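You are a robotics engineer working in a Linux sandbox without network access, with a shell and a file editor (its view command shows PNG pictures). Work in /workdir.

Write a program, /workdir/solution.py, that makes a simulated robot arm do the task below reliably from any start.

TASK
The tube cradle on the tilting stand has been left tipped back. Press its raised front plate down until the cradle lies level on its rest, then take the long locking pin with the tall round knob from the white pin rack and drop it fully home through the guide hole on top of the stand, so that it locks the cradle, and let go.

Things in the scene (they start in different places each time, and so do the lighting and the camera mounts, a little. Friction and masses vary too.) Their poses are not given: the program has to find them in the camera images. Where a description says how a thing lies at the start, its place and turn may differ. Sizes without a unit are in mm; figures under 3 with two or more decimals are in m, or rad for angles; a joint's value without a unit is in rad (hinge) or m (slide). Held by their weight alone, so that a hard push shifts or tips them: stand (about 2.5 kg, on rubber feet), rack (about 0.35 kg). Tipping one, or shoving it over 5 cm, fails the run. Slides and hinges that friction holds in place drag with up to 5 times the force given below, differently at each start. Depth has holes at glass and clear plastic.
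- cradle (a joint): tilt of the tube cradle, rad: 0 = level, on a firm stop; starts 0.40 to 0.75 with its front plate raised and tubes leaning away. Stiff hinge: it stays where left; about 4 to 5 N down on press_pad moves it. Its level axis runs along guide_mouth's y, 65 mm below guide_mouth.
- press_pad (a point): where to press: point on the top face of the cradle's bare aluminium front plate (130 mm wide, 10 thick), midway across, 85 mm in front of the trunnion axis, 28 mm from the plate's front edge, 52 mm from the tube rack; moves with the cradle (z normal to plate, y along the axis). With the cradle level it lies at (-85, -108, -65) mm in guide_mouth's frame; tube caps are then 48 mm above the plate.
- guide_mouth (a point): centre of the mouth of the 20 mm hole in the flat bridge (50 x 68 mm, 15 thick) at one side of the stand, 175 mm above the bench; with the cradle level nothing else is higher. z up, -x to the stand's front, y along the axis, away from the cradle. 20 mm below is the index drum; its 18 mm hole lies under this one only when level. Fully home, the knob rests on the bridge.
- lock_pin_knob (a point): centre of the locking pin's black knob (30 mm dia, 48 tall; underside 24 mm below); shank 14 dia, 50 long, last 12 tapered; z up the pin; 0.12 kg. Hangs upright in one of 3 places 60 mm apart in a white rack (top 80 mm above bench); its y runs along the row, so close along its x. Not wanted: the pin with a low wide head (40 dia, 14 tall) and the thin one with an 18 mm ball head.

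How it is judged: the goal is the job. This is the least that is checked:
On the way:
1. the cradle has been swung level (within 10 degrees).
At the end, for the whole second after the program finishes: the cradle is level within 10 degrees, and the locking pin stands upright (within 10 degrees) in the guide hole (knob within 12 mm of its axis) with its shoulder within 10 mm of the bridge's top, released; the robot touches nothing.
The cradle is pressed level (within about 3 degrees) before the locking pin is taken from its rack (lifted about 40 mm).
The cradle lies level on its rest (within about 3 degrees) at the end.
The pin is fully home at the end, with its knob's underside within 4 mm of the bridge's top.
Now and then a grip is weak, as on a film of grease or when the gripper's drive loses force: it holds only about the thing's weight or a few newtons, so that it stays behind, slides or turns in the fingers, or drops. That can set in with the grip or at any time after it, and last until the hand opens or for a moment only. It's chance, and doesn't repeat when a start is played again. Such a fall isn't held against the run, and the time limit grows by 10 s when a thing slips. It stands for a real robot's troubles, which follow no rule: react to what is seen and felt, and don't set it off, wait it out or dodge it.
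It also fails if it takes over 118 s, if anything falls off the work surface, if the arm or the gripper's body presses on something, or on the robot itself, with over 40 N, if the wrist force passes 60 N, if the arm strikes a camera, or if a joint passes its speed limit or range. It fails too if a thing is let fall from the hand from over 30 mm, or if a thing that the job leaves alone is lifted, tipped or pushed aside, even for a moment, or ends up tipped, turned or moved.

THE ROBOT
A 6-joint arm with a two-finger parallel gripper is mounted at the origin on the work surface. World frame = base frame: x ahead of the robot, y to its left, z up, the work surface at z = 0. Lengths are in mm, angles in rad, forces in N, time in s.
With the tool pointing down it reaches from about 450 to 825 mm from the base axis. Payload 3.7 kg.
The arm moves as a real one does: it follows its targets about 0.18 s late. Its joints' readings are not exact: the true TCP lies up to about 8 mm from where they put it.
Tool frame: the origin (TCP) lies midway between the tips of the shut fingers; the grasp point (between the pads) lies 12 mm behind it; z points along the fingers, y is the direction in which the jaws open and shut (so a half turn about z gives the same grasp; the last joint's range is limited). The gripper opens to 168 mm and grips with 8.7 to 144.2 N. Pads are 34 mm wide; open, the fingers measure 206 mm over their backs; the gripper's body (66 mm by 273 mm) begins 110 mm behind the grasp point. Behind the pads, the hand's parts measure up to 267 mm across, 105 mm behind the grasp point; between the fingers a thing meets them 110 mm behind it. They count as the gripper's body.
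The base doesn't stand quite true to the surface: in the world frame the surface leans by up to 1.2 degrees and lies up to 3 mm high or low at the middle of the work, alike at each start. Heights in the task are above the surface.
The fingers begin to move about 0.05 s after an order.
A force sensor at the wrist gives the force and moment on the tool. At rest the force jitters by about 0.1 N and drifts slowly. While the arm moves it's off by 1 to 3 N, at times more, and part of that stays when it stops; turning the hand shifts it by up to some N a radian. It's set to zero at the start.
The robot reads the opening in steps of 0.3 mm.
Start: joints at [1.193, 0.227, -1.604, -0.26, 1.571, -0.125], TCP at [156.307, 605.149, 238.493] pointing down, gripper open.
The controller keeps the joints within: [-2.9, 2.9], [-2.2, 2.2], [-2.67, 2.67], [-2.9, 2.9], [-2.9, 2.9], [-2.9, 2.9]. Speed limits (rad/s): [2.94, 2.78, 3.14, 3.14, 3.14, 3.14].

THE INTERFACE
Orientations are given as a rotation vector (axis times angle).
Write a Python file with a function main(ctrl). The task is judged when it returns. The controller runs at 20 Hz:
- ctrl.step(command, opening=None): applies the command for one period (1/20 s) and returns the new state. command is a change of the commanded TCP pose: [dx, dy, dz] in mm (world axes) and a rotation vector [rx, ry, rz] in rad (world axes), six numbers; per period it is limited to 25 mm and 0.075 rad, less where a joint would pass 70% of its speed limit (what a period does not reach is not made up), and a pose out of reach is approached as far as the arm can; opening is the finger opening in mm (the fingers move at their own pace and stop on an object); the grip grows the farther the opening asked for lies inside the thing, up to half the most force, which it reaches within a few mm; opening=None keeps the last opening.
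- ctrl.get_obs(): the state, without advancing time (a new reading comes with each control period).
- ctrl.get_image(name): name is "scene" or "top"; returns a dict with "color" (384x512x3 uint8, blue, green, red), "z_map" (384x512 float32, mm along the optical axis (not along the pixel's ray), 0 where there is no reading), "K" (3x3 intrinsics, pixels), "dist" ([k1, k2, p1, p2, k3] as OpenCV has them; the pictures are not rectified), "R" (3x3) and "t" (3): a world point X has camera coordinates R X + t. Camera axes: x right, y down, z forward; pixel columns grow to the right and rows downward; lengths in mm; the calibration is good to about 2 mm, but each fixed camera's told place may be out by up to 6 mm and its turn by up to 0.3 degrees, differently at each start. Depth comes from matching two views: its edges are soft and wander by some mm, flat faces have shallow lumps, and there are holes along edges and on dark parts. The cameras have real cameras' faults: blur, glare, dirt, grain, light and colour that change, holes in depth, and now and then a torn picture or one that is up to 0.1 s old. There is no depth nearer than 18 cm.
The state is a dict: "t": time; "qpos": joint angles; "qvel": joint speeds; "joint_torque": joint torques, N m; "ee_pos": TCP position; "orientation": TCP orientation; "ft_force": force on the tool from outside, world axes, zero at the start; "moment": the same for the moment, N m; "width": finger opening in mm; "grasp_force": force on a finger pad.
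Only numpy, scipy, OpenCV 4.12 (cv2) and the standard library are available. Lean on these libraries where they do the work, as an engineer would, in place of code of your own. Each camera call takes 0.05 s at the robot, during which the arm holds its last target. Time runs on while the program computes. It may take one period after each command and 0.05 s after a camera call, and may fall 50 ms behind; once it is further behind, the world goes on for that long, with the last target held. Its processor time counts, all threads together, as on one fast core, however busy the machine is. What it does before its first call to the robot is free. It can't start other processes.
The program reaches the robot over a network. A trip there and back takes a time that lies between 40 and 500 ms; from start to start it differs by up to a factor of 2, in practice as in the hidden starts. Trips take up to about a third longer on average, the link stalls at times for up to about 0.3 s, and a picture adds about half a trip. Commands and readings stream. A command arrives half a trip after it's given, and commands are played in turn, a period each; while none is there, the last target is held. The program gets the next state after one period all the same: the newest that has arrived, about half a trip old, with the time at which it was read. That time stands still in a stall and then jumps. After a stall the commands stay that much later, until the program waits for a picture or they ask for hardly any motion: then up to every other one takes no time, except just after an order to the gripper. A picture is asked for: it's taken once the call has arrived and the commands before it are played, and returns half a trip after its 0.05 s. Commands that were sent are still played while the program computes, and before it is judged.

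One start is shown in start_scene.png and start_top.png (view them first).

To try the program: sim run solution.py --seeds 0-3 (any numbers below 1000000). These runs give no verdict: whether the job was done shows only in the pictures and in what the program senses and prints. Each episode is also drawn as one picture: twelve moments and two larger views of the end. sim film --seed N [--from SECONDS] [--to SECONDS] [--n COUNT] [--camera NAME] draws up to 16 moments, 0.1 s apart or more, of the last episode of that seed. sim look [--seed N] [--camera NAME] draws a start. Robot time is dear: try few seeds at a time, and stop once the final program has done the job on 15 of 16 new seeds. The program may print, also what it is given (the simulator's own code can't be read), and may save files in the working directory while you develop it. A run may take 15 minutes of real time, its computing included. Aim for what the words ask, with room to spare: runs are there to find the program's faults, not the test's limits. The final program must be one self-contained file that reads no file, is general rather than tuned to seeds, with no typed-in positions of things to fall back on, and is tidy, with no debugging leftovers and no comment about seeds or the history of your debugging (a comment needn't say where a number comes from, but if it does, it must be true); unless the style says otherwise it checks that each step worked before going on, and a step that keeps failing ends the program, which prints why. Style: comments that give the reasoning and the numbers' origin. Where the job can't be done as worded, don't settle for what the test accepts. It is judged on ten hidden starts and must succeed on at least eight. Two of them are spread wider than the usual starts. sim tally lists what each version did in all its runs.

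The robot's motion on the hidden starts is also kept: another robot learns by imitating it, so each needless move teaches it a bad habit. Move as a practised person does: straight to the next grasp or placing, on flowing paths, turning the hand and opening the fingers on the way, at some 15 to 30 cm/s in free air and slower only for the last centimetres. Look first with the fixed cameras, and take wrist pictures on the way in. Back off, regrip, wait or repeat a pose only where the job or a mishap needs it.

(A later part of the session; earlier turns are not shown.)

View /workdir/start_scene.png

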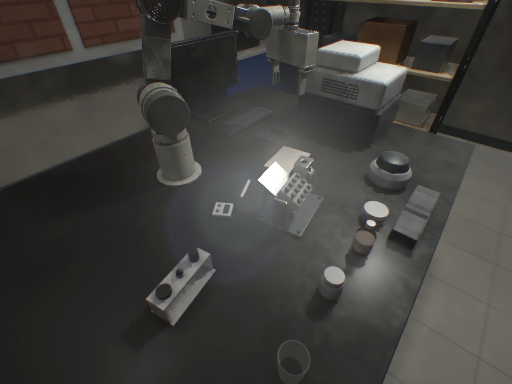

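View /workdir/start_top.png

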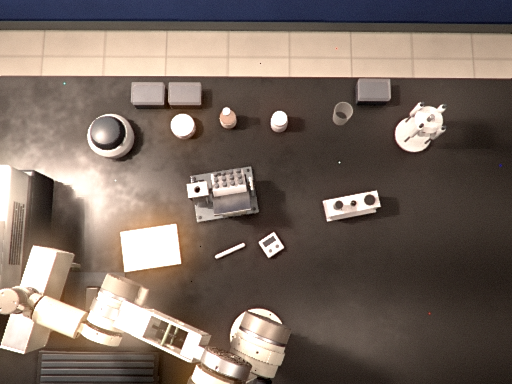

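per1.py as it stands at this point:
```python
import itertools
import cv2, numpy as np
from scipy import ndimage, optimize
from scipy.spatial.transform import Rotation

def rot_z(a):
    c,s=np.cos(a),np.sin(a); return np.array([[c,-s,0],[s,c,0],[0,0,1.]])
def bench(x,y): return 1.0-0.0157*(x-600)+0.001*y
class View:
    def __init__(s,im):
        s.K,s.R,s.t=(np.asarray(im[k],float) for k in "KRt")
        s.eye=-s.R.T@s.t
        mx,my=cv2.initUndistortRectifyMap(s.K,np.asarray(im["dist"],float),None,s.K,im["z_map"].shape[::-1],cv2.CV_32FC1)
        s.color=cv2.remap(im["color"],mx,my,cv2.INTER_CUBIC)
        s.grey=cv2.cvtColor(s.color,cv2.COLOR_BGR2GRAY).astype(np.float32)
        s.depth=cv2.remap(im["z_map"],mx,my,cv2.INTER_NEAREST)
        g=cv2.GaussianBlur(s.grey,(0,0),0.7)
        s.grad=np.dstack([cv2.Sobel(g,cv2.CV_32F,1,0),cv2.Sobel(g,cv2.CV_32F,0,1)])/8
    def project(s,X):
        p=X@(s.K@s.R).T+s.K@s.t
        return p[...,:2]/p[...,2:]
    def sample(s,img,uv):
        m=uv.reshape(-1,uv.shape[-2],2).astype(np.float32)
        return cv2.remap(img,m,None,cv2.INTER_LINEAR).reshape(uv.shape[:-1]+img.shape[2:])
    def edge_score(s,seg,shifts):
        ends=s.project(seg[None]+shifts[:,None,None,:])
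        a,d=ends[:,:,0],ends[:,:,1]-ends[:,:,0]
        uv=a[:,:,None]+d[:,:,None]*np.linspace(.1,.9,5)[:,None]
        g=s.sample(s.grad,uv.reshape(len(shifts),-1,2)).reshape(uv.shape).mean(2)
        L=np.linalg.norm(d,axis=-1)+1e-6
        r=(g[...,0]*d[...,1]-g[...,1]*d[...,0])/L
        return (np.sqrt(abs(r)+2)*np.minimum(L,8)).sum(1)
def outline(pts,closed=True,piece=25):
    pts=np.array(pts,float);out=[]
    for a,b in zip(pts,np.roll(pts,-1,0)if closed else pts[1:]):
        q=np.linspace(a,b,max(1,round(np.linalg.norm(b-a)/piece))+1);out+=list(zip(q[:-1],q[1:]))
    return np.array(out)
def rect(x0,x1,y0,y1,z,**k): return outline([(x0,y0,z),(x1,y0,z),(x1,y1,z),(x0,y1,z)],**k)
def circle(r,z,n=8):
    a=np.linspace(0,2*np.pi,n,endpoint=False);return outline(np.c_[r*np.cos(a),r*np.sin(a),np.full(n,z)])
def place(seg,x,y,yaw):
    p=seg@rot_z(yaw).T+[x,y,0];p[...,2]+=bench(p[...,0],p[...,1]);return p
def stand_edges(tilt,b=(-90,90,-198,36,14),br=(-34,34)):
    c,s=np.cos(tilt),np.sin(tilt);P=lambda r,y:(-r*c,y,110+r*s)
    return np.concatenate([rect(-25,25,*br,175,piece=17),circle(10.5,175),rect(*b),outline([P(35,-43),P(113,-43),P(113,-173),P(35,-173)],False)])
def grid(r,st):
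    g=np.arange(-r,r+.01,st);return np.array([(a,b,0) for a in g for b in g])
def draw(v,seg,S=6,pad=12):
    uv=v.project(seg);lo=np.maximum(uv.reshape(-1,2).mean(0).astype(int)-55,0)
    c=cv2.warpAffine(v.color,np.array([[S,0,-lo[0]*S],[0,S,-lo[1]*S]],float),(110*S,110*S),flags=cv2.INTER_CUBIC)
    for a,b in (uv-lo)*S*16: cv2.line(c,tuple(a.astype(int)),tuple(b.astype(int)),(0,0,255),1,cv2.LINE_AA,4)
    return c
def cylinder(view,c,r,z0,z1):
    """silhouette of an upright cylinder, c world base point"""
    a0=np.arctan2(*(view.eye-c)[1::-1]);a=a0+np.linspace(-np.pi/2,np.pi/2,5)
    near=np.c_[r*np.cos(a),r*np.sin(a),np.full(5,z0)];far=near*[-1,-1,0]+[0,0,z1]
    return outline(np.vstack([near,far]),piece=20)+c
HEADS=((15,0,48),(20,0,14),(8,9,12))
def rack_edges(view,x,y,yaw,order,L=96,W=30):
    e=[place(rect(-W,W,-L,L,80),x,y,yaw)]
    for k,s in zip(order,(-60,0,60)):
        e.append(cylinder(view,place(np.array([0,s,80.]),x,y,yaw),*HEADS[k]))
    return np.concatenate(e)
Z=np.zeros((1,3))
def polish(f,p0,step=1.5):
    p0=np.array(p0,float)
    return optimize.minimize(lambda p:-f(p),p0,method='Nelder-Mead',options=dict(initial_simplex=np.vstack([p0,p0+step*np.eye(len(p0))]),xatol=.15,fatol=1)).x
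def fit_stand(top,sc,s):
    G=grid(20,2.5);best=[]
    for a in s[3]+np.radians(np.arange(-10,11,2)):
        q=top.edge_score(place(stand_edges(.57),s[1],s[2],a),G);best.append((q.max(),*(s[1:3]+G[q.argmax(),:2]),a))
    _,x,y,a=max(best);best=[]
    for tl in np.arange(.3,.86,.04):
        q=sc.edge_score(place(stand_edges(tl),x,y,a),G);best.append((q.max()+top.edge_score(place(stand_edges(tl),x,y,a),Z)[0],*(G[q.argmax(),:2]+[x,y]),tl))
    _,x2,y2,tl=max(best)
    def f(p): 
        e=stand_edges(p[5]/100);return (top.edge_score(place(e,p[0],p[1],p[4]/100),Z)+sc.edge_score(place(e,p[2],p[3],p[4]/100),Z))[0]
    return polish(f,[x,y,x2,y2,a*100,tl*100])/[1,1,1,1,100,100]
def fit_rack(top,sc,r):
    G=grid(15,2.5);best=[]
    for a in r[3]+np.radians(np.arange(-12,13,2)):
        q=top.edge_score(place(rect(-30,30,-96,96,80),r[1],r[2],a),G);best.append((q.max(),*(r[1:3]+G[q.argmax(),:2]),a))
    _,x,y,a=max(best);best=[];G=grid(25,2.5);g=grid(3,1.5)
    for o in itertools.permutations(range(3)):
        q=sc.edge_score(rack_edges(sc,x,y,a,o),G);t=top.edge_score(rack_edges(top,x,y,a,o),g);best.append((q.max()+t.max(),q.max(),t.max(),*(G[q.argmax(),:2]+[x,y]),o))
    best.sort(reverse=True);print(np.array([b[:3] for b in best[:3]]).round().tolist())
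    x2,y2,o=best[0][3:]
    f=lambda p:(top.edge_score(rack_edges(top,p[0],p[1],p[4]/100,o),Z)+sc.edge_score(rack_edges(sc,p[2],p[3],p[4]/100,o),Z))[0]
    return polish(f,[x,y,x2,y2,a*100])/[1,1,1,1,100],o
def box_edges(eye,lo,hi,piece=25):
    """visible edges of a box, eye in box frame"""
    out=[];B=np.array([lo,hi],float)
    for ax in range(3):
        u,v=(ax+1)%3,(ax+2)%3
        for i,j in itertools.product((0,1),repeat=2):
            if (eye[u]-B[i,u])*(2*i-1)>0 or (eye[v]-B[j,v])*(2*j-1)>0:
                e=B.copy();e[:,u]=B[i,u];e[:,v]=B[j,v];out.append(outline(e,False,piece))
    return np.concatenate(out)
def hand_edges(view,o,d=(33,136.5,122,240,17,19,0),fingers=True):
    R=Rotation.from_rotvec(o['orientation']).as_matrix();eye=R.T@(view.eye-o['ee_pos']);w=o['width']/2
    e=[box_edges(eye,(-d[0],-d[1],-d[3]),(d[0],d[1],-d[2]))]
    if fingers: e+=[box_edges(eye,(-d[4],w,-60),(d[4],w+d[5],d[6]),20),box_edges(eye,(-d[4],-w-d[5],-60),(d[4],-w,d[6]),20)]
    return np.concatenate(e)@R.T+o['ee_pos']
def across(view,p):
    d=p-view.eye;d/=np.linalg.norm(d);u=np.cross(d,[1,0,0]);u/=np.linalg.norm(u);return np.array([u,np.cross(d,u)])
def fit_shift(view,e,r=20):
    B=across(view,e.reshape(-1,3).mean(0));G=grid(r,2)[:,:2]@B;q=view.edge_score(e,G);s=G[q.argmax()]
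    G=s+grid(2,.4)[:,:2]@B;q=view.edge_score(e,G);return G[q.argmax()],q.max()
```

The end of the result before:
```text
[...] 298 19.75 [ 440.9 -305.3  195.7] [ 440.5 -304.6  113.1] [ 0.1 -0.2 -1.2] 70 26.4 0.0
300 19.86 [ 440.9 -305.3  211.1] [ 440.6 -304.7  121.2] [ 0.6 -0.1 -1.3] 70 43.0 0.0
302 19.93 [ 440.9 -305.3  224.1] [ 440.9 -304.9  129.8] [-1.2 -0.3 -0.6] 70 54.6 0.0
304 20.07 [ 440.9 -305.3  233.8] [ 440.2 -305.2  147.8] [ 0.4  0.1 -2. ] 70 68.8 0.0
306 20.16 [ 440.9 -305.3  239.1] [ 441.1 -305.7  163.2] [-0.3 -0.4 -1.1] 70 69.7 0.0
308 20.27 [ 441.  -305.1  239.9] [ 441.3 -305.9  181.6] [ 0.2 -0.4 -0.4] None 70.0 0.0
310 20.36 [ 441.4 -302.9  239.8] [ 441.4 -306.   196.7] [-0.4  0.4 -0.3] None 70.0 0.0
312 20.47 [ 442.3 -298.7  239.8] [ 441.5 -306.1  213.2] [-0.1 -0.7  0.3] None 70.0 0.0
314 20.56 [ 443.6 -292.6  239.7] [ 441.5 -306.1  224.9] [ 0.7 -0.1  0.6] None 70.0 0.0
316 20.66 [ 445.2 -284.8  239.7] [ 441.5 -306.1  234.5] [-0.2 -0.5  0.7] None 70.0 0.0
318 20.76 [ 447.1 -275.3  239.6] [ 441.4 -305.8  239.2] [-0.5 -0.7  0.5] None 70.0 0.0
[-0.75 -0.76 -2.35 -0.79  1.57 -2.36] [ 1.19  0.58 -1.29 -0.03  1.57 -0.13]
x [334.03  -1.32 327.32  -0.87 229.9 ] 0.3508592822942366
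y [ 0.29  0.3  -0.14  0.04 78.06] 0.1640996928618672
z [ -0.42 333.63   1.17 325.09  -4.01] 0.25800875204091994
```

```bash
cd /workdir; cat > solution.py <<'E'
"""Press the tube cradle level, then lock it with the tall-knobbed pin.

Plan
  1. Look once with both fixed cameras. Depth finds the stand and the rack roughly; wire models
     fitted to the colour pictures' edges then place them to about a millimetre in each camera.
  2. Press the front plate down along its arc with the shut fingers until the stop is felt.
  3. Take the pin by its knob, carry it over and lower it until the seat is felt.
  4. Let go, withdraw and check in a picture that the pin is home.

The cameras' told poses and the arm's own reading can together be 20 mm out, while the hole leaves
the pin 3 mm of play. So the gripper's body serves as a calibration target: it is fitted in the same
cameras just before the grasp and just before the insertion, and what a camera misplaces the hand
by is taken off the things it sees.

Units: mm, rad, N, s. "Height" means above the bench; z is the robot's own coordinate.
"""
import itertools
from dataclasses import dataclass

import cv2
import numpy as np
from scipy import ndimage, optimize
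from scipy.spatial.transform import Rotation

# ---- Sizes: from the task's text unless marked "measured" (in rectified camera pictures) ----
# Stand frame: origin on the bench under the guide hole, axes as guide_mouth's.
MOUTH_H, AXIS_H = 175.0, 110.0
PAD_Y, PLATE_REACH, PLATE_HALF = -108.0, 113.0, 65.0
BASE_PLATE = (-90, 90, -198, 36, 14)        # x0, x1, y0, y1, height of its top; measured
# Rack frame: origin on the bench under the middle place, y along the row.
RACK_H, PLACES = 80.0, (-60.0, 0.0, 60.0)
RACK_TOP = (-30, 30, -96, 96, RACK_H)       # measured
KNOB_R, KNOB_H, SHANK_R, SHANK = 15.0, 48.0, 7.0, 50.0
HEADS = {"lock": (KNOB_R, 0, KNOB_H), "wide": (20, 0, 14), "ball": (8, 9, 12)}  # radius, from, to
# Tool frame. The body's 66 x 273 section is given; where it begins and ends is measured.
BODY = ((-33, -136.5, -261), (33, 136.5, -131.5))
FINGER_T = 19.0                             # (206 - 168) / 2

# ---- Motion ----
DT = 0.05
SPEED, ACCEL, TURN_RATE = 280.0, 700.0, 0.9
UP = np.array([0.0, 0.0, 1.0])
GRIP_H = 14.0       # fingertips above the knob's underside: puts the grasp point mid-knob
OPEN = 60.0         # 15 mm clear on each side of the knob
# The pad force grows by about 28 N per mm asked for inside the knob (measured).
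FIRM, LIGHT = 26.0, 29.3


class Failure(Exception):
    """A step that cannot be completed; the message says why."""


def bench_z(x, y):
    """z of the bench as the arm reads it.

    The base's lean is the same at each start. This plane was calibrated by touch, on the level
    cradle at five places across the bench, and fits them within 0.2 mm; the cameras give the
    height to only 3 mm, too little to meet a firm stop gently over a slow link.
    """
    return -3.9 - 0.0165 * (x - 600.0) - 0.0013 * y


def place(points, x, y, yaw):
    """World coordinates of points given in the frame of a thing standing on the bench."""
    p = np.asarray(points, float) @ Rotation.from_rotvec(UP * yaw).as_matrix().T + [x, y, 0.0]
    p[..., 2] += bench_z(p[..., 0], p[..., 1])
    return p


def unit(v):
    return v / np.linalg.norm(v)


# ======================================== Wire models ========================================
# A model is an array of short straight pieces, shape (n, 2, 3).

def outline(corners, closed=True, piece=25.0):
    corners = np.asarray(corners, float)
    pieces = []
    for a, b in zip(corners, np.roll(corners, -1, 0) if closed else corners[1:]):
        knots = np.linspace(a, b, max(1, round(np.linalg.norm(b - a) / piece)) + 1)
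        pieces += zip(knots[:-1], knots[1:])
    return np.array(pieces)


def rectangle(x0, x1, y0, y1, z, piece=25.0):
    """Runs anticlockwise seen from above."""
    return outline([(x0, y0, z), (x1, y0, z), (x1, y1, z), (x0, y1, z)], piece=piece)


def arc_points(radius, angles, z):
    return np.c_[radius * np.cos(angles), radius * np.sin(angles), np.full(len(angles), z)]


def box_edges(eye, low, high):
    """The edges of a box that can be seen from eye (all in the box's frame)."""
    bounds = np.array([low, high], float)
    edges = []
    for (u, v), i, j in itertools.product(((0, 1), (1, 2), (2, 0)), (0, 1), (0, 1)):
        if (eye[u] > bounds[i, u]) == i or (eye[v] > bounds[j, v]) == j:
            ends = bounds.copy()
            ends[:, u], ends[:, v] = bounds[i, u], bounds[j, v]
            edges.append(outline(ends, closed=False))
    return np.concatenate(edges)


def cylinder_edges(eye, foot, radius, z0, z1):
    """Silhouette of an upright cylinder: near half of its bottom, far half of its top."""
    towards = np.arctan2(eye[1] - foot[1], eye[0] - foot[0])
    half = towards + np.linspace(-np.pi / 2, np.pi / 2, 5)
    rim = np.vstack([arc_points(radius, half, z0), arc_points(radius, half + np.pi, z1)])
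    return outline(rim, piece=20.0) + foot


STAND_FIXED = np.concatenate([
    rectangle(-25, 25, -34, 34, MOUTH_H, piece=17.0),
    outline(arc_points(10.5, np.arange(8) * np.pi / 4, MOUTH_H)),   # octagon as large as the hole
    rectangle(*BASE_PLATE)])


def stand_edges(tilt):
    """Bridge, hole, base and the front plate's free part (from the tube rack outwards)."""
    plate = [(-r * np.cos(tilt), PAD_Y + side * PLATE_HALF, AXIS_H + r * np.sin(tilt))
             for r, side in ((35, 1), (PLATE_REACH, 1), (PLATE_REACH, -1), (35, -1))]
    return np.concatenate([STAND_FIXED, outline(plate, closed=False)])


def rack_edges(eye, x, y, yaw, heads):
    feet = place([(0, s, RACK_H) for s in PLACES], x, y, yaw)
    return np.concatenate([place(rectangle(*RACK_TOP), x, y, yaw)] + [
        cylinder_edges(eye, foot, *HEADS[head]) for foot, head in zip(feet, heads)])


# ========================================== Seeing ==========================================

NO_SHIFT = np.zeros((1, 3))


def shift_grid(reach, step, axes=np.eye(3)[:2]):
    ticks = np.arange(-reach, reach + step / 2, step)
    return np.array(list(itertools.product(ticks, ticks))) @ axes


def polish(score, start, step=1.5):
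    """Climb to the nearest peak of score; the parameters must be scaled like millimetres."""
    start = np.asarray(start, float)
    simplex = np.vstack([start, start + step * np.eye(len(start))])
    return optimize.minimize(lambda p: -score(p), start, method="Nelder-Mead", options={
        "initial_simplex": simplex, "xatol": 0.2, "fatol": 2.0}).x


class View:
    """One undistorted picture with its camera and the robot's state at the time."""

    def __init__(self, image, state):
        self.state = state
        self.K, self.R, self.t = (np.asarray(image[k], float) for k in "KRt")
        self.eye = -self.R.T @ self.t
        maps = cv2.initUndistortRectifyMap(self.K, np.asarray(image["dist"], float), None, self.K,
                                           image["z_map"].shape[::-1], cv2.CV_32FC1)
        self.depth = cv2.remap(image["z_map"], *maps, cv2.INTER_NEAREST)
        grey = cv2.cvtColor(image["color"], cv2.COLOR_BGR2GRAY).astype(np.float32)
        self.grey = cv2.GaussianBlur(cv2.remap(grey, *maps, cv2.INTER_CUBIC), (0, 0), 0.7)
        self.gradient = np.dstack([cv2.Sobel(self.grey, cv2.CV_32F, 1, 0, scale=1 / 8),
                                   cv2.Sobel(self.grey, cv2.CV_32F, 0, 1, scale=1 / 8)])

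    def project(self, points):
        p = points @ (self.K @ self.R).T + self.K @ self.t
        return p[..., :2] / p[..., 2:]

    def across(self, point):
        """Two unit vectors square to the line of sight, the first of them horizontal."""
        ray = unit(point - self.eye)
        level = unit(np.cross(ray, UP))
        return np.array([level, np.cross(ray, level)])

    def edge_score(self, edges, shifts=NO_SHIFT, bright_inside=False):
        """How well a wire model lies on the picture's edges, for each shift of the model.

        Each piece scores the root of the mean gradient across it, so that many faint edges
        outvote one glaring one and hidden pieces do no harm. With bright_inside, only edges of an
        anticlockwise outline that are brighter on the inside count.
        """
        ends = self.project(edges[None] + shifts[:, None, None])
        along = ends[:, :, 1] - ends[:, :, 0]
        pixels = ends[:, :, :1] + along[:, :, None] * np.linspace(0.1, 0.9, 5)[:, None]
        lookup = pixels.reshape(len(shifts), -1, 2).astype(np.float32)
        g = cv2.remap(self.gradient, lookup, None, cv2.INTER_LINEAR).reshape(pixels.shape).mean(2)
        length = np.linalg.norm(along, axis=-1) + 1e-6
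        contrast = (g[..., 0] * along[..., 1] - g[..., 1] * along[..., 0]) / length
        contrast = np.maximum(contrast, 0.0) if bright_inside else abs(contrast)
        return (np.sqrt(contrast + 2.0) * np.minimum(length, 8.0)).sum(1)

    def best_shift(self, edges, shifts):
        scores = self.edge_score(edges, shifts)
        return scores.max(), shifts[scores.argmax()]

    def sharpness(self, edges):
        """A model's score over that of the same model 10 mm off: about 1 if nothing is there."""
        ring = arc_points(10.0, np.arange(12) * np.pi / 6, 0.0)[:, :2]
        beside = self.edge_score(edges, ring @ self.across(edges.mean((0, 1))))
        return self.edge_score(edges)[0] / beside.mean()

    def heights(self):
        """The depth readings as (x, y, height), taken from the bench as this camera sees it."""
        rows, cols = np.nonzero(self.depth > 0)
        rays = np.c_[cols, rows, np.ones(len(rows))] @ np.linalg.inv(self.K).T
        p = (rays * self.depth[rows, cols, None] - self.t) @ self.R
        p[:, 2] -= bench_z(p[:, 0], p[:, 1])
        bare = (abs(p[:, 0] - 575) < 275) & (abs(p[:, 1]) < 450) & (abs(p[:, 2]) < 35)
        if bare.any():
            p[:, 2] -= np.median(p[bare, 2])
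        return p

    def hand_error(self):
        """Where this camera sees the hand minus where the arm says it is; None if it is unclear."""
        R = Rotation.from_rotvec(self.state["orientation"]).as_matrix()
        tcp = self.state["ee_pos"]
        edges = box_edges(R.T @ (self.eye - tcp), *BODY) @ R.T + tcp
        # From overhead the body's lid has a bright rim, which gives a second edge just inside the
        # true one; counting the lid again as bright inside picks the outer of the two.
        (x0, y0, z0), (x1, y1, _) = BODY
        lid = rectangle(x0, x1, y0, y1, z0)[:, ::-1] @ R.T + tcp
        overhead = unit(self.eye - tcp)[2] > 0.8
        axes, error = self.across(edges.mean((0, 1))), np.zeros(3)
        for reach, step in ((22.0, 2.0), (2.0, 0.4)):
            shifts = error + shift_grid(reach, step, axes)
            scores = self.edge_score(edges, shifts)
            if overhead:
                scores += 2.0 * self.edge_score(lid, shifts, bright_inside=True)
            error = shifts[scores.argmax()]
        print("   hand", error.round(1), round(self.sharpness(edges + error), 2))
        return error if self.sharpness(edges + error) > 1.15 else None


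CELL, MAP_ORIGIN, MAP_SHAPE = 8.0, np.array([200.0, -720.0]), (105, 180)    # covers the arm's reach


def height_map(view):
    p = view.heights()
    cells = np.rint((p[:, :2] - MAP_ORIGIN) / CELL).astype(int)
    inside = ((cells >= 0) & (cells < MAP_SHAPE)).all(1)
    grid = np.full(MAP_SHAPE, -np.inf, np.float32)
    np.maximum.at(grid, tuple(cells[inside].T), p[inside, 2])
    nearest = ndimage.distance_transform_edt(np.isinf(grid), return_distances=False,
                                             return_indices=True)
    return np.clip(grid[tuple(nearest)], 0, 250)


def stand_relief(x, y):
    """Rough heights of the stand at a middling tilt; NaN where anything may be."""
    cradle = abs(y - PAD_Y) < PLATE_HALF + 5
    return np.select([(abs(x) < 30) & (abs(y) < 38), cradle & (x > -100) & (x < -30),
                      cradle & (x >= -30) & (x < 65), (abs(x) < 115) & (abs(y + 80) < 140)],
                     [MOUTH_H, AXIS_H - 0.6 * x, 145.0, 5.0], np.nan)


def rack_relief(x, y):
    return np.select([(abs(x) < 30) & (abs(y) < 94), (abs(x) < 60) & (abs(y) < 120)],
                     [RACK_H + 5, 0.0], np.nan)


def match_relief(heights, relief, cells):
    """(x, y, yaw) at which a relief, `cells` in radius, fits the height map best."""
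    ticks = np.arange(-cells, cells + 1) * CELL
    gx, gy = np.meshgrid(ticks, ticks, indexing="ij")
    padded = np.pad(heights, cells)
    found = []
    for yaw in np.radians(np.arange(-90, 90, 7.5)):
        c, s = np.cos(yaw), np.sin(yaw)
        model = relief(c * gx + s * gy, c * gy - s * gx).astype(np.float32)
        mask = np.isfinite(model).astype(np.float32)
        misfit = cv2.matchTemplate(padded, np.nan_to_num(model), cv2.TM_SQDIFF, mask=mask)
        least, _, cell, _ = cv2.minMaxLoc(misfit)
        found.append((least / mask.sum(), *(MAP_ORIGIN + CELL * np.array(cell[::-1])), yaw))
    return min(found)[1:]


def align_from_above(top, model, x, y, yaw):
    """Search the range that a match in soft depth leaves open."""
    shifts = shift_grid(21.0, 3.0)
    fits = [(*top.best_shift(place(model, x, y, a), shifts), a)
            for a in yaw + np.radians(np.arange(-12.5, 13, 2.5))]
    _, shift, yaw = max(fits, key=lambda fit: fit[0])
    return x + shift[0], y + shift[1], yaw


@dataclass
class Sighting:
    """A thing on the bench: its origin (x, y) as each of the two cameras sees it, and its yaw."""
    xy: np.ndarray
    yaw: float

    def points(self, local):
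        return [place(local, *xy, self.yaw) for xy in self.xy]


def fit_both(views, edges, xy, yaw, *more):
    """Polish a pose in both views. Each has its own (x, y), as the cameras disagree.

    edges(view, x, y, yaw, *more) gives the model; angles are varied in hundredths of a radian.
    """
    def models(p):
        return [edges(view, *at, *p[4:] / 100) for view, at in zip(views, (p[:2], p[2:4]))]

    p = polish(lambda p: sum(v.edge_score(m)[0] for v, m in zip(views, models(p))),
               np.r_[np.ravel(xy), 100 * np.array([yaw, *more])])
    sharp = [v.sharpness(m) for v, m in zip(views, models(p))]
    print("   fit", p.round(1), np.round(sharp, 2))
    return Sighting(p[:4].reshape(2, 2), p[4] / 100), p[5:] / 100, min(sharp) > 1.15


def find_stand(views, heights):
    """The stand and the cradle's tilt, or None."""
    top, scene = views
    x, y, yaw = align_from_above(top, STAND_FIXED, *match_relief(heights, stand_relief, 31))
    _, shift = scene.best_shift(place(STAND_FIXED, x, y, yaw), shift_grid(30.0, 2.5))
    xy = [(x, y), (x + shift[0], y + shift[1])]
    tilt = max(np.arange(0.0, 0.9, 0.025), key=lambda tilt: sum(
        view.edge_score(place(stand_edges(tilt), *at, yaw))[0] for view, at in zip(views, xy)))
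    stand, (tilt,), clear = fit_both(
        views, lambda _, x, y, yaw, tilt: place(stand_edges(tilt), x, y, yaw), xy, yaw, tilt)
    return (stand, tilt) if clear else None


def find_rack(views, heights):
    """The rack and the locking pin's place along its row, or None."""
    top, scene = views
    x, y, yaw = align_from_above(top, rectangle(*RACK_TOP), *match_relief(heights, rack_relief, 17))
    _, shift = scene.best_shift(place(rectangle(*RACK_TOP), x, y, yaw), shift_grid(30.0, 2.5))
    xy = [(x, y), (x + shift[0], y + shift[1])]
    # The three heads differ in outline, so try them in all six orders.
    near = shift_grid(4.5, 1.5)
    ranked = sorted(((sum(view.best_shift(rack_edges(view.eye, *at, yaw, heads), near)[0]
                          for view, at in zip(views, xy)), heads)
                     for heads in itertools.permutations(HEADS)), reverse=True)
    best, heads = ranked[0]
    slot = heads.index("lock")
    rival = next(score for score, other in ranked if other[slot] != "lock")
    rack, _, clear = fit_both(views, lambda view, *pose: rack_edges(view.eye, *pose, heads), xy, yaw)
    print("   heads", heads, round(best / rival, 3))
    return (rack, PLACES[slot]) if clear and best > 1.02 * rival else None


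class Eyes:
    """The two fixed cameras, kept calibrated against the hand."""

    def __init__(self, arm):
        self.arm = arm
        self.views = [None, None]
        self.errors = [None, None]

    def take(self, name):
        image = self.arm.ctrl.get_image(name)
        self.arm.state = self.arm.ctrl.get_obs()
        return View(image, self.arm.state)

    def look(self):
        """Take both pictures. A camera that can't make out the hand keeps its last calibration."""
        self.views = [self.take("top"), self.take("scene")]
        for i, view in enumerate(self.views):
            error = view.hand_error()
            if error is not None:
                self.errors[i] = error
        return self.views

    def locate(self, sighting, local):
        """Where the arm must go to reach a point of a sighted thing.

        The height is known, so each calibrated line of sight gives x and y. The oblique camera's
        up-and-down bearing counts least: any height error in it is magnified along the bench.
        """
        rows, values = [], []
        points = sighting.points(local)
        for view, error, point, weights in zip(self.views, self.errors, points, ((1, 1), (1, 0.3))):
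            if error is not None:
                axes = view.across(point) * np.array(weights)[:, None]
                rows.append(axes[:, :2])
                values.append(axes @ (point - error - UP * points[0][2]))
        xy = np.linalg.lstsq(np.vstack(rows), np.concatenate(values), rcond=None)[0]
        return np.r_[xy, bench_z(*xy) + local[2]]


# ========================================== Moving ==========================================

def line(a, b):
    return np.linspace(a, b, int(np.linalg.norm(b - a)) + 2)


def arch(start, end, top, rise=0.0, drop=0.0):
    """Path that goes straight up by rise, curves over at z = top and ends with a straight drop."""
    a, b = start + UP * rise, end + UP * drop
    top = max(top, a[2], b[2])
    over_a, over_b = np.r_[a[:2], top], np.r_[b[:2], top]
    # A long sweep must not cut in towards the base, nearer than the arm can point down.
    middle = (over_a + over_b) / 2
    middle[:2] *= max(1.0, 450.0 / np.linalg.norm(middle[:2]))
    lean = (middle - (over_a + over_b) / 2) * np.sin(np.linspace(0, np.pi, 400))[:, None]
    t = np.linspace(0, 1, 200)[:, None]
    halves = [(1 - t) ** 2 * p + 2 * t * (1 - t) * q + t ** 2 * r for p, q, r in (
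        (a, over_a, (over_a + over_b) / 2), ((over_a + over_b) / 2, over_b, b))]
    curve = np.vstack(halves)
    done = np.linalg.norm(curve[:, :2] - a[:2], axis=1) / max(np.linalg.norm(b[:2] - a[:2]), 1e-6)
    lean = (middle - (over_a + over_b) / 2) * np.sin(np.pi * done)[:, None]
    return np.vstack([line(start, a), curve + lean, line(b, end)])


class Arm:
    """Streams smooth motion, keeping track of the pose commanded so far."""

    def __init__(self, ctrl):
        self.ctrl = ctrl
        self.state = ctrl.get_obs()
        self.pos = np.array(self.state["ee_pos"], float)
        self.rot = Rotation.from_rotvec(self.state["orientation"])

    def step(self, pos=None, rot=None, opening=None):
        pos, rot = self.pos if pos is None else pos, self.rot if rot is None else rot
        self.state = self.ctrl.step(np.r_[pos - self.pos, (rot * self.rot.inv()).as_rotvec()],
                                    opening)
        self.pos, self.rot = np.array(pos), rot

    def wait(self, done, seconds, opening=None):
        """Hold still until done() or for the given time; returns done()."""
        for _ in range(round(seconds / DT)):
            self.step(opening=opening)
            if done():
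                return True
        return False

    def pointing_down(self, jaw_yaw):
        """Tool down with the jaws along jaw_yaw, the nearer way round."""
        ways = [Rotation.from_euler("xz", [np.pi, jaw_yaw + turn]) for turn in (np.pi / 2, -np.pi / 2)]
        return min(ways, key=lambda way: (way * self.rot.inv()).magnitude())

    def follow(self, path, rot=None, turn=(0.0, 1.0), limit=None, opening=None, stop=None,
               end_speed=0.0, start_speed=0.0):
        """Run along a path as fast as SPEED, ACCEL and limit(points, mm done, mm left) allow.

        The hand turns to rot between the two shares of the way given by turn; opening(point, mm
        done) orders the fingers. Returns True if stop() ended the move early.
        """
        s = np.r_[0, np.cumsum(np.linalg.norm(np.diff(path, axis=0), axis=1))]
        total = max(s[-1], 1e-3)
        done = np.linspace(0, total, int(2 * total) + 3)
        ds = done[1]
        points = np.column_stack([np.interp(done, s, axis) for axis in path.T])
        rot0 = self.rot
        rotvec = np.zeros(3) if rot is None else (rot * rot0.inv()).as_rotvec()
        u = np.clip((done / total - turn[0]) / (turn[1] - turn[0]), 0, 1)
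        turned = u * u * (3 - 2 * u)

        smooth = ndimage.gaussian_filter1d(np.gradient(points, ds, axis=0), 6, axis=0, mode="nearest")
        bend = np.linalg.norm(np.gradient(smooth, ds, axis=0), axis=1)
        spin = np.gradient(turned, ds) * np.linalg.norm(rotvec)
        v = np.minimum(SPEED, np.minimum(np.sqrt(ACCEL / (bend + 1e-9)), TURN_RATE / (spin + 1e-9)))
        if limit:
            v = np.minimum(v, limit(points, done, total - done))
        v[0], v[-1] = min(v[0], start_speed), min(v[-1], end_speed)
        ramp = 2 * ACCEL * done                 # v^2 may change by at most this along the way
        v2 = np.minimum.accumulate(v ** 2 - ramp) + ramp
        v = np.sqrt(np.maximum(np.minimum.accumulate((v2 + ramp)[::-1])[::-1] - ramp, 0))
        times = np.r_[0, np.cumsum(2 * ds / (v[1:] + v[:-1]))]

        for t in np.linspace(0, times[-1], max(1, round(times[-1] / DT)) + 1)[1:]:
            point = np.array([np.interp(t, times, axis) for axis in points.T])
            self.step(point, Rotation.from_rotvec(rotvec * np.interp(t, times, turned)) * rot0,
                      opening(point, np.interp(t, times, done)) if opening else None)
            if stop and stop():
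                return True
        return False

    @property
    def push(self):
        """Upward force on the tool."""
        return self.state["ft_force"][2]

    @property
    def holding(self):
        return self.state["grasp_force"] > 3.0 and abs(self.state["width"] - 2 * KNOB_R) < 3.0


# ========================================== The job ==========================================

class Job:
    def __init__(self, ctrl):
        self.arm = Arm(ctrl)
        self.eyes = Eyes(self.arm)

    def survey(self):
        for _ in range(4):      # a picture may be torn
            views = self.eyes.look()
            heights = height_map(views[0])
            stand, rack = find_stand(views, heights), find_rack(views, heights)
            if stand and rack and any(error is not None for error in self.eyes.errors):
                (self.stand, self.tilt), (self.rack, self.slot) = stand, rack
                return
        raise Failure("the stand, the rack or the hand can't be made out in the pictures")

    def press(self):
        """Swing the cradle down onto its rest with the shut fingers."""
        arm = self.arm
        origin = self.eyes.locate(self.stand, (0, 0, AXIS_H))[:2]
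        # The plate rises towards its front edge, so it is the fingertips' front edge that touches.
        # That edge rides on one spot of the plate, and the tips end up flat over press_pad.
        radius = 80.0 + FINGER_T

        def tips(tilt, above=0.0):
            local = np.broadcast_arrays(FINGER_T - radius * np.cos(tilt), PAD_Y,
                                        AXIS_H + radius * np.sin(tilt) + above)
            return place(np.stack(local, -1), *origin, self.stand.yaw)

        level = tips(0.0)
        touch = tips(self.tilt, above=10.0)
        arm.follow(arch(arm.pos, touch, level[2] + 125.0), arm.pointing_down(self.stand.yaw),
                   turn=(0.0, 0.85), opening=lambda *_: 0.0, end_speed=50.0)

        # Force is felt up to 0.9 s after the command that caused it, and on the stop it grows by up
        # to 18 N/mm on top of the hinge's drag (both measured): hence 1.5 mm/s for the last bit.
        felt = []

        def on_stop():
            felt.append(arm.push)
            near = arm.state["ee_pos"][2] < level[2] + 2.5
            return arm.push > 35.0 or (near and arm.push > np.median(felt[-15:]) + 4.0)

        path = np.vstack([touch, tips(np.linspace(self.tilt, 0.0, 60)), level - UP * 6.0])
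        stopped = arm.follow(path, stop=on_stop, start_speed=50.0, limit=lambda points, *_: np.clip(
            4.0 * (points[:, 2] - level[2]), 1.5, 50.0))
        above = arm.state["ee_pos"][2] - level[2]
        print("   press", stopped, round(above, 2), arm.state["ft_force"].round(1), arm.state["t"])
        # Unload at once: the commands under way are still pressing deeper.
        arm.step(arm.pos + UP * 3.0)
        if not stopped or abs(above) > 2.5:     # 2.5 mm at this radius is 1.5 degrees
            arm.follow(line(arm.pos, arm.pos + UP * 100.0))
            raise Failure("the cradle's rest was not felt at the level height")

    def pick_from_rack(self):
        arm, eyes = self.arm, self.eyes
        local = (0, self.slot, RACK_H + GRIP_H)
        # Pause with the tips 15 mm over the knob, to calibrate where it matters.
        hover = eyes.locate(self.rack, local) + UP * (KNOB_H - GRIP_H + 15.0)
        clear = bench_z(*arm.pos[:2]) + MOUTH_H
        arm.follow(arch(arm.pos, hover, clear + 45.0, rise=45.0, drop=10.0),
                   arm.pointing_down(self.rack.yaw), turn=(0.2, 0.9), start_speed=60.0,
                   opening=lambda point, _: OPEN if point[2] > clear else None)
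        arm.wait(lambda: False, 0.15)
        eyes.look()
        grasp = eyes.locate(self.rack, local)
        print("   pin corr", (grasp - hover).round(1), arm.state["t"])
        arm.follow(np.vstack([line(arm.pos, grasp + UP * 25.0), line(grasp + UP * 25.0, grasp)]),
                   limit=lambda *_: 110.0, opening=lambda *_: 44.0)
        arm.wait(lambda: False, 0.1)
        if not arm.wait(lambda: arm.holding and arm.state["grasp_force"] > 20, 2.0, opening=FIRM):
            raise Failure("no grip")
        print("   grip", arm.state["ft_force"].round(1), arm.state["width"], arm.state["t"])

    def insert(self):
        arm, eyes = self.arm, self.eyes
        local = (0, 0, MOUTH_H + GRIP_H)
        seat = eyes.locate(self.stand, local)
        hover = seat + UP * (SHANK + 12.0)
        if arm.follow(arch(arm.pos, hover, hover[2] + 35.0, rise=SHANK + 10.0, drop=5.0),
                      stop=lambda: not arm.holding):
            raise Failure("lost the pin")
        arm.wait(lambda: False, 0.15, opening=LIGHT)
        eyes.look()
        seat = eyes.locate(self.stand, local)
        print("   hole corr", (seat - hover).round(1), arm.state["t"], arm.state["grasp_force"])
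        free = arm.push
        entry = seat + UP * (SHANK + 5.0)
        path = np.vstack([line(arm.pos, entry), line(entry, seat - UP * 3.0)])
        blocked = lambda: arm.push - free > 6.0
        hit = arm.follow(path, stop=blocked, limit=lambda points, *_: np.interp(
            points[:, 2] - seat[2], [0, 1, 12, 30, 38], [4, 4, 50, 50, 25])) or arm.wait(blocked, 1.0)
        print("   seat", hit, (arm.state["ee_pos"] - seat).round(1), arm.state["ft_force"].round(1), arm.state["t"])
        if not hit or arm.state["ee_pos"][2] - seat[2] > 35:
            raise Failure("missed")
        arm.wait(lambda: False, 0.25, opening=OPEN)
        arm.follow(line(arm.pos, arm.pos + UP * 80.0))
        eyes.look()

    def run(self):
        self.survey()
        self.press()
        self.pick_from_rack()
        self.insert()


def main(ctrl):
    try:
        Job(ctrl).run()
        print("done: the cradle is level and the pin is home")
    except Failure as failure:
        print("gave up:", failure)
E
cat > off.py <<'E'
import pickle,glob,time,numpy as np,solution as S
np.set_printoptions(suppress=True,linewidth=170)
for f in sorted(glob.glob('data/cap*')):
    o,ims=pickle.load(open(f,'rb'))
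    for k in (0,2):
        t=time.process_time();vs=[S.View(ims[k+j][1],o) for j in (0,1)];[v.hand_error() for v in vs];t1=time.process_time()
        H=S.height_map(vs[0]);a=S.find_stand(vs,H);t2=time.process_time();b=S.find_rack(vs,H);print(bool(a),bool(b),np.round([t1-t,t2-t1,time.process_time()-t2],2))
E
OMP_NUM_THREADS=1 OPENBLAS_NUM_THREADS=1 python3 off.py
```

```text
   hand [-6.  10.4  4.7] 1.68
   hand [-1.7 -0.3  4.3] 1.35
   fit [562.2 -29.7 567.8 -41.   22.2  55.7] [1.6  1.73]
   fit [602.4 327.7 605.1 320.9  -4.5] [1.59 1.37]
   heads ('ball', 'lock', 'wide') 1.086
True True [0.14 0.61 0.5 ]
   hand [-6.  10.4  4.7] 1.68
   hand [-1.7 -0.3  4.3] 1.35
   fit [562.1 -29.6 567.9 -41.1  22.1  56. ] [1.61 1.73]
   fit [602.4 327.9 606.1 320.8  -4.5] [1.6  1.37]
   heads ('ball', 'lock', 'wide') 1.087
True True [0.08 0.57 0.42]
   hand [4.9 4.4 1.7] 1.81
   hand [0.1 2.  8.2] 1.27
   fit [563.3 398.  548.5 403.6 -20.6  77.7] [1.61 1.38]
   fit [569.3 -95.8 555.  -90.4 -22.1] [1.64 1.7 ]
   heads ('ball', 'wide', 'lock') 1.101
True True [0.07 0.56 0.88]
   hand [4.9 4.4 1.7] 1.79
   hand [0.1 2.  8.2] 1.27
   fit [563.5 398.3 548.5 404.6 -20.2  76.9] [1.62 1.38]
   fit [569.3 -95.8 555.  -90.3 -22.3] [1.64 1.7 ]
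   heads ('ball', 'wide', 'lock') 1.1
True True [0.12 0.91 0.94]
   hand [-1.9 -0.9 -0.3] 1.74
   hand [-1.1 -0.5  1.2] 1.27
   fit [ 521.1 -197.2  518.5 -190.9    3.7   50.2] [1.6  1.73]
   fit [525.7  98.5 520.8 106.8 -16.8] [1.63 1.59]
   heads ('wide', 'lock', 'ball') 1.096
True True [0.12 0.71 0.37]
   hand [-1.9 -0.9 -0.3] 1.73
   hand [-1.1 -0.5  1.2] 1.27
   fit [ 521.1 -197.3  518.4 -190.8    3.7   50.4] [1.61 1.73]
   fit [525.7  98.5 520.8 106.6 -16.7] [1.63 1.59]
   heads ('wide', 'lock', 'ball') 1.096
True True [0.06 0.49 0.73]
   hand [4.9 4.7 2. ] 1.66
   hand [-0.7  3.2 14.9] 1.32
   fit [694.4 192.6 683.2 199.6 -25.5  63.3] [1.59 1.4 ]
   fit [ 681.9 -282.   670.8 -281.1   10.7] [1.56 1.82]
   heads ('wide', 'ball', 'lock') 1.082
True True [0.11 0.68 0.55]
   hand [4.5 5.  2.2] 1.67
   hand [-0.4  3.4 14.9] 1.31
   fit [694.1 192.7 682.4 200.4 -25.1  62.7] [1.59 1.47]
   fit [ 681.9 -281.8  670.5 -282.1   11.7] [1.56 1.83]
   heads ('wide', 'ball', 'lock') 1.078
True True [0.08 0.7  0.77]
   hand [-2.9  1.3  0.7] 1.81
   hand [-2.5  0.8 10.6] 1.24
   fit [671.6 205.3 668.4 211.8 -21.8  71.9] [1.56 1.47]
   fit [ 621.6 -330.6  620.4 -327.1  -16.1] [1.6  1.97]
   heads ('wide', 'ball', 'lock') 1.104
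True True [0.09 0.51 0.73]
   hand [-2.9  1.3  0.7] 1.84
   hand [-2.5  0.8 10.6] 1.24
   fit [671.7 205.2 668.5 211.6 -21.9  72. ] [1.56 1.47]
   fit [ 621.4 -330.7  620.3 -327.1  -16.2] [1.59 1.96]
   heads ('wide', 'ball', 'lock') 1.104
True True [0.11 0.76 0.68]
   hand [0.3 2.2 1. ] 1.69
   hand [-3.5 -0.6  7.5] 1.38
   fit [ 643.9 -135.8  645.  -135.2  -11.7   68.9] [1.58 1.84]
   fit [694.8 209.6 691.1 213.8 -23.1] [1.63 1.52]
   heads ('lock', 'wide', 'ball') 1.072
True True [0.09 0.65 0.66]
   hand [0.3 2.2 1. ] 1.69
   hand [-3.5 -0.6  7.5] 1.4
   fit [ 643.5 -135.6  645.  -135.4  -11.5   69.1] [1.58 1.85]
   fit [694.7 209.4 691.2 213.8 -23.2] [1.63 1.53]
   heads ('lock', 'wide', 'ball') 1.074
True True [0.08 0.57 0.64]
   hand [-5.9 -1.  -0.2] 1.59
   hand [-3.1 -0.4  6.7] 1.3
   fit [557.  282.6 557.4 293.1  -6.7  46.1] [1.55 1.35]
   fit [ 589.4 -223.1  586.8 -214.7   -8.7] [1.66 1.82]
   heads ('ball', 'wide', 'lock') 1.099
True True [0.09 0.66 0.39]
   hand [-5.9 -1.  -0.2] 1.58
   hand [-3.1 -0.4  7.1] 1.29
   fit [557.  283.  557.3 293.2  -6.6  45.9] [1.53 1.35]
   fit [ 589.6 -223.   586.8 -214.7   -8.6] [1.68 1.82]
   heads ('ball', 'wide', 'lock') 1.101
True True [0.07 0.46 0.72]
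   hand [-4.8 -0.5 -0.2] 1.81
   hand [1.3 2.5 7.9] 1.3
   fit [527.5 -50.4 522.6 -44.7 -14.3  60.7] [1.63 1.62]
   fit [539.2 264.2 533.8 275.7  16.2] [1.68 1.47]
   heads ('wide', 'lock', 'ball') 1.081
True True [0.1  0.66 0.56]
   hand [-4.8 -0.5 -0.2] 1.81
   hand [0.6 2.  7.9] 1.3
   fit [527.4 -50.3 522.4 -44.8 -14.2  60.7] [1.63 1.62]
   fit [539.2 264.2 533.8 275.6  16.3] [1.68 1.47]
   heads ('wide', 'lock', 'ball') 1.081
True True [0.09 0.5  0.81]
```

```bash
cd /workdir; python3 - <<'E'
s=open('solution.py').read()
s=s.replace('''    corners = np.asarray(corners, float)
    pieces = []
    for a, b in zip(corners, np.roll(corners, -1, 0) if closed else corners[1:]):
        knots = np.linspace(a, b, max(1, round(np.linalg.norm(b - a) / piece)) + 1)
        pieces += zip(knots[:-1], knots[1:])
    return np.array(pieces)
''','''    corners = np.asarray(corners, float)
    if closed:
        corners = np.vstack([corners, corners[0]])
    sides = np.diff(corners, axis=0)
    counts = np.maximum(1, np.rint(np.linalg.norm(sides, axis=1) / piece)).astype(int)
    steps = np.repeat(sides / counts[:, None], counts, axis=0)
    ends = corners[0] + np.cumsum(steps, axis=0)
    return np.stack([ends - steps, ends], axis=1)
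''')
s=s.replace('''    p = np.asarray(points, float) @ Rotation.from_rotvec(UP * yaw).as_matrix().T + [x, y, 0.0]
''','''    c, s = np.cos(yaw), np.sin(yaw)
    p = np.asarray(points, float) @ [[c, s, 0], [-s, c, 0], [0, 0, 1]] + [x, y, 0.0]
''')
s=s.replace('''    xy = [(x, y), (x + shift[0], y + shift[1])]
    tilt = max(np.arange(0.0, 0.9, 0.025), key=lambda tilt: sum(
        view.edge_score(place(stand_edges(tilt), *at, yaw))[0] for view, at in zip(views, xy)))
''','''    fits = []
    near = shift + shift_grid(6.0, 2.0)
    for tilt in np.arange(0.0, 0.9, 0.03):
        model = place(stand_edges(tilt), x, y, yaw)
        score, shift = scene.best_shift(model, near)
        fits.append((score + top.edge_score(model)[0], tilt, x + shift[0], y + shift[1]))
    _, tilt, *in_scene = max(fits)
    xy = [(x, y), in_scene]
''')
open('solution.py','w').write(s)
E
OMP_NUM_THREADS=1 OPENBLAS_NUM_THREADS=1 python3 -m cProfile -s tottime off.py | grep -v "hand\|heads" | head -75
```

```text
   fit [562.1 -29.8 567.8 -41.2  22.1  56.2] [1.6  1.73]
   fit [602.4 327.7 605.1 320.9  -4.5] [1.59 1.37]
True True [0.18 0.58 0.43]
   fit [562.  -29.7 567.8 -41.1  22.2  55.7] [1.61 1.72]
   fit [602.4 327.9 606.1 320.8  -4.5] [1.6  1.37]
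True True [0.09 0.54 0.49]
   fit [563.2 398.  549.8 406.4 -21.   69.9] [1.64 1.34]
   fit [569.3 -95.8 555.  -90.4 -22.1] [1.64 1.7 ]
True True [0.1  0.66 0.48]
   fit [563.5 398.3 550.1 407.9 -21.3  69.6] [1.64 1.33]
   fit [569.3 -95.8 555.  -90.3 -22.3] [1.64 1.7 ]
True True [0.11 0.59 0.58]
   fit [ 521.1 -197.2  518.6 -190.8    3.6   50.6] [1.6  1.73]
   fit [525.7  98.5 520.8 106.8 -16.8] [1.63 1.59]
True True [0.11 0.74 0.6 ]
   fit [ 521.  -197.2  518.4 -190.8    3.7   50.5] [1.61 1.73]
   fit [525.7  98.5 520.8 106.6 -16.7] [1.63 1.59]
True True [0.09 0.84 0.51]
   fit [694.3 192.7 683.3 199.6 -25.4  63.1] [1.59 1.4 ]
   fit [ 681.9 -282.   670.8 -281.1   10.7] [1.56 1.82]
True True [0.09 0.8  0.81]
   fit [693.9 192.8 682.5 200.3 -25.   63.4] [1.59 1.47]
   fit [ 681.9 -281.8  670.5 -282.1   11.7] [1.56 1.83]
True True [0.12 0.76 0.77]
   fit [671.8 205.2 669.1 215.9 -22.   62.6] [1.64 1.43]
   fit [ 621.6 -330.6  620.4 -327.1  -16.1] [1.6  1.97]
True True [0.09 0.6  0.55]
   fit [671.6 205.3 669.1 216.1 -22.   62.6] [1.63 1.43]
   fit [ 621.4 -330.7  620.3 -327.1  -16.2] [1.59 1.96]
True True [0.1  0.57 0.41]
   fit [ 643.7 -135.7  645.1 -135.4  -11.7   69. ] [1.58 1.84]
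   fit [694.8 209.6 691.1 213.8 -23.1] [1.63 1.52]
True True [0.09 0.71 0.58]
   fit [ 643.7 -135.6  645.  -135.4  -11.6   69.1] [1.58 1.85]
   fit [694.7 209.4 691.2 213.8 -23.2] [1.63 1.53]
True True [0.07 0.51 0.46]
   fit [557.2 282.7 557.3 293.1  -6.8  45.9] [1.55 1.35]
   fit [ 589.4 -223.1  586.8 -214.7   -8.7] [1.66 1.82]
True True [0.08 0.59 0.41]
   fit [557.  283.  557.2 293.3  -6.6  45.7] [1.54 1.35]
   fit [ 589.6 -223.   586.8 -214.7   -8.6] [1.68 1.82]
True True [0.07 0.58 0.57]
   fit [527.5 -50.3 522.4 -44.9 -14.4  60.9] [1.63 1.62]
   fit [539.2 264.2 533.8 275.7  16.2] [1.68 1.47]
True True [0.09 0.55 0.46]
   fit [527.6 -50.2 522.4 -44.6 -14.4  60.8] [1.63 1.62]
   fit [539.2 264.2 533.8 275.6  16.3] [1.68 1.47]
True True [0.11 0.7  0.44]
         2450569 function calls (2431653 primitive calls) in 21.372 seconds

   Ordered by: internal time

   ncalls  tottime  percall  cumtime  percall filename:lineno(function)
      768    9.288    0.012    9.288    0.012 {matchTemplate}
     6808    1.780    0.000    5.946    0.001 solution.py:180(edge_score)
     6808    1.600    0.000    1.600    0.000 solution.py:170(project)
    38514    1.497    0.000    1.497    0.000 {method 'reduce' of 'numpy.ufunc' objects}
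     6872    0.577    0.000    0.577    0.000 {remap}
    14157    0.459    0.000    0.651    0.000 _index_tricks_impl.py:344(__getitem__)
    12985    0.402    0.000    1.374    0.000 solution.py:78(outline)
       16    0.373    0.023    0.501    0.031 solution.py:207(heights)
    13798    0.290    0.000    0.454    0.000 function_base.py:26(linspace)
     8354    0.245    0.000    0.339    0.000 solution.py:63(place)
    20145    0.226    0.000    0.533    0.000 _linalg.py:2623(norm)
    35847    0.167    0.000    0.167    0.000 {method 'astype' of 'numpy.ndarray' objects}
     6990    0.157    0.000    1.968    0.000 solution.py:110(cylinder_edges)
     7112    0.157    0.000    1.337    0.000 _methods.py:117(_mean)
    12985    0.147    0.000    0.167    0.000 shape_base.py:380(stack)
    12985    0.144    0.000    0.161    0.000 _function_base_impl.py:1391(diff)
       16    0.137    0.009    0.841    0.053 solution.py:242(height_map)
    14109    0.135    0.000    0.808    0.000 solution.py:94(arc_points)
       16    0.129    0.008    0.129    0.008 {method 'at' of 'numpy.ufunc' objects}
    97247    0.110    0.000    0.110    0.000 {built-in method numpy.array}
       32    0.102    0.003    9.725    0.304 solution.py:266(match_relief)
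     8370    0.098    0.000    0.098    0.000 solution.py:53(bench_z)
```

```bash
cd /workdir; sed -i 's/^CELL, MAP_ORIGIN.*/CELL, MAP_ORIGIN, MAP_SHAPE = 10.0, np.array([250.0, -700.0]), (75, 141)    # spans the reach/; s/stand_relief, 31/stand_relief, 25/; s/rack_relief, 17/rack_relief, 13/; s/np.arange(-90, 90, 7.5)/np.arange(-90, 90, 10)/' solution.py; OMP_NUM_THREADS=1 python3 off.py | grep -v "hand\|heads" | awk 'NR%6<4 && NR%6>0'; cat solution.py rec.txt > dev.py; sim run dev.py --seeds 0-3
```

```text
   fit [561.8 -29.8 567.9 -41.2  22.2  56. ] [1.6  1.73]
   fit [602.4 327.7 605.1 320.9  -4.5] [1.59 1.37]
True True [0.14 0.62 0.31]
   fit [563.2 398.  549.8 406.4 -21.   69.9] [1.64 1.34]
   fit [569.4 -95.9 555.  -90.3 -22.1] [1.64 1.7 ]
True True [0.08 0.43 0.27]
   fit [ 521.1 -197.2  518.3 -190.7    3.8   49.9] [1.6  1.73]
   fit [504.6 100.5 520.7 106.6 -16.1] [1.31 1.59]
True True [0.13 0.56 0.36]
   fit [694.3 192.4 682.9 199.8 -25.3  63.1] [1.59 1.4 ]
   fit [ 681.9 -282.   670.8 -281.8   10.7] [1.56 1.82]
True True [0.11 0.58 0.49]
   fit [671.8 205.4 669.2 214.7 -22.3  63.1] [1.64 1.43]
   fit [ 621.5 -330.7  620.3 -327.   -16.2] [1.6  1.97]
True True [0.09 0.43 0.33]
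   fit [ 643.8 -135.7  645.  -135.2  -11.7   68.6] [1.58 1.84]
   fit [694.9 209.7 691.2 214.  -23.2] [1.63 1.52]
True True [0.08 0.43 0.59]
   fit [557.1 282.7 557.5 293.   -6.8  46.1] [1.55 1.35]
   fit [ 589.4 -223.1  586.9 -214.7   -8.6] [1.66 1.82]
True True [0.1  0.58 0.37]
   fit [527.5 -50.2 522.6 -44.8 -14.3  61.1] [1.63 1.62]
   fit [539.2 263.9 533.8 275.3  16.3] [1.68 1.47]
True True [0.08 0.47 0.3 ]
seed 0: ran (25.47 s, 0.41 s of it while the program computed)
  peaks (forces smoothed over 0.04 s; joint_speed as a share of its limit): {'wrist_N': 29.12, 'joint_speed': 0.27}
  printed:
       hand [4.9 4.7 2. ] 1.66
       hand [-0.7  3.2 14.9] 1.32
       fit [694.3 192.4 682.9 199.8 -25.3  63.1] [1.59 1.4 ]
       fit [ 681.9 -282.   670.8 -281.8   10.7] [1.56 1.82]
       heads ('wide', 'ball', 'lock') 1.07
       press True 0.15 [-13.1   0.2  15.5] 8.6917
       hand [7.3 3.3 1.7] 1.5
       hand [-1.5  5.2  4.6] 1.5
       pin corr [ -2.3   1.5 -49. ] 12.4667
       grip [-0.3 -0.1 -1.3] 28.857999999999997 13.8833
       hand [-8.7  8.3 -1.7] 1.09
       hand [-1.1  4.  11.3] 1.62
       hole corr [  0.   -0.2 -62. ] 18.025 13.443316742777824
       seat True [0.5 0.1 0.5] [-1.1 -3.   5.8] 21.375
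       hand [-12.3   7.1  -3.1] 1.12
       hand [-1.1  3.8 11.3] 1.43
    done: the cradle is level and the pin is home
    data/run_218808_10453.pkl
seed 1: ran (23.47 s, 0.69 s of it while the program computed)
  peaks (forces smoothed over 0.04 s; joint_speed as a share of its limit): {'wrist_N': 33.78, 'joint_speed': 0.28}
  printed:
       hand [-6.  10.4  4.7] 1.67
       hand [-1.7 -0.3  4.3] 1.35
       fit [561.8 -29.8 567.9 -41.2  22.2  56. ] [1.6  1.73]
       fit [602.4 327.7 605.1 320.9  -4.5] [1.59 1.37]
       heads ('ball', 'lock', 'wide') 1.086
       press True 0.22 [-12.4   2.5  15.7] 8.6583
       hand [-3.8 14.   2.1] 1.46
       hand [0.7 1.7 3.7] 1.48
       pin corr [ -1.8  -3.1 -49. ] 12.4083
       grip [ 0.8  0.7 -1. ] 29.164999999999996 13.6583
       hand [-1.8 13.8 -0.7] 1.47
       hand [1.2 1.8 2.2] 1.76
       hole corr [ -1.2   0.4 -62. ] 17.1333 15.234414339065552
       seat True [0.7 0.1 1.3] [-2.   0.3  6.2] 20.0667
       hand [-4.9 13.6 -1.4] 1.49
       hand [1.  1.3 1.5] 1.7
    done: the cradle is level and the pin is home
    data/run_218807_10457.pkl
seed 2: ran (21.92 s, 0.38 s of it while the program computed)
  peaks (forces smoothed over 0.04 s; joint_speed as a share of its limit): {'wrist_N': 27.75, 'joint_speed': 0.26}
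  printed:
       hand [4.9 4.4 1.7] 1.81
       hand [0.1 2.  8.2] 1.27
       fit [563.2 398.  549.8 406.4 -21.   69.9] [1.64 1.34]
       fit [569.4 -95.9 555.  -90.3 -22.1] [1.64 1.7 ]
       heads ('ball', 'wide', 'lock') 1.101
       press True 0.22 [-8.3 -2.4  9.7] 6.8333
       hand [11.4  3.4  2.6] 1.39
       hand [-0.5  4.   5.4] 1.68
       pin corr [ -4.9   2.  -48.9] 10.2333
       grip [-0.2 -0.3 -0.8] 29.164999999999996 11.4333
       hand [6.8 5.1 3. ] 1.62
       hand [-1.9  1.6  8.5] 1.39
       hole corr [  3.9  -2.1 -62.1] 15.0917 15.445195734500885
       seat True [0.3 0.5 0.4] [-7.8 -1.8  6.8] 18.3917
       hand [4.9 2.7 2. ] 1.58
       hand [-2.2  1.3  8.2] 1.49
    done: the cradle is level and the pin is home
    data/run_218808_10456.pkl
seed 3: stopped at 13.94 s: the force at the wrist passed 60 N (13.94 s, 0.42 s of it while the program computed)
  peaks (forces smoothed over 0.04 s; joint_speed as a share of its limit): {'wrist_N': 61.82, 'joint_speed': 0.25}
  printed:
       hand [-1.9 -0.9 -0.3] 1.74
       hand [-1.1 -0.5  1.2] 1.27
       fit [ 521.1 -197.2  518.3 -190.7    3.8   49.9] [1.6  1.73]
       fit [504.6 100.5 520.7 106.6 -16.1] [1.31 1.59]
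       heads ('wide', 'lock', 'ball') 1.064
       press True -0.04 [-12.8   6.1  15.8] 9.125
       hand [ 3.5 -1.1  0.5] 1.31
       hand [-0.5  1.6  3.2] 1.6
       pin corr [ -4.1   0.8 -48.9] 12.8667
    data/run_218792_10455.pkl
seed 0 drawn, picture: /workdir/pics/film_19_0.png
seed 1 drawn, picture: /workdir/pics/film_19_1.png
seed 2 drawn, picture: /workdir/pics/film_19_2.png
seed 3 drawn, picture: /workdir/pics/film_19_3.png
4 run
```

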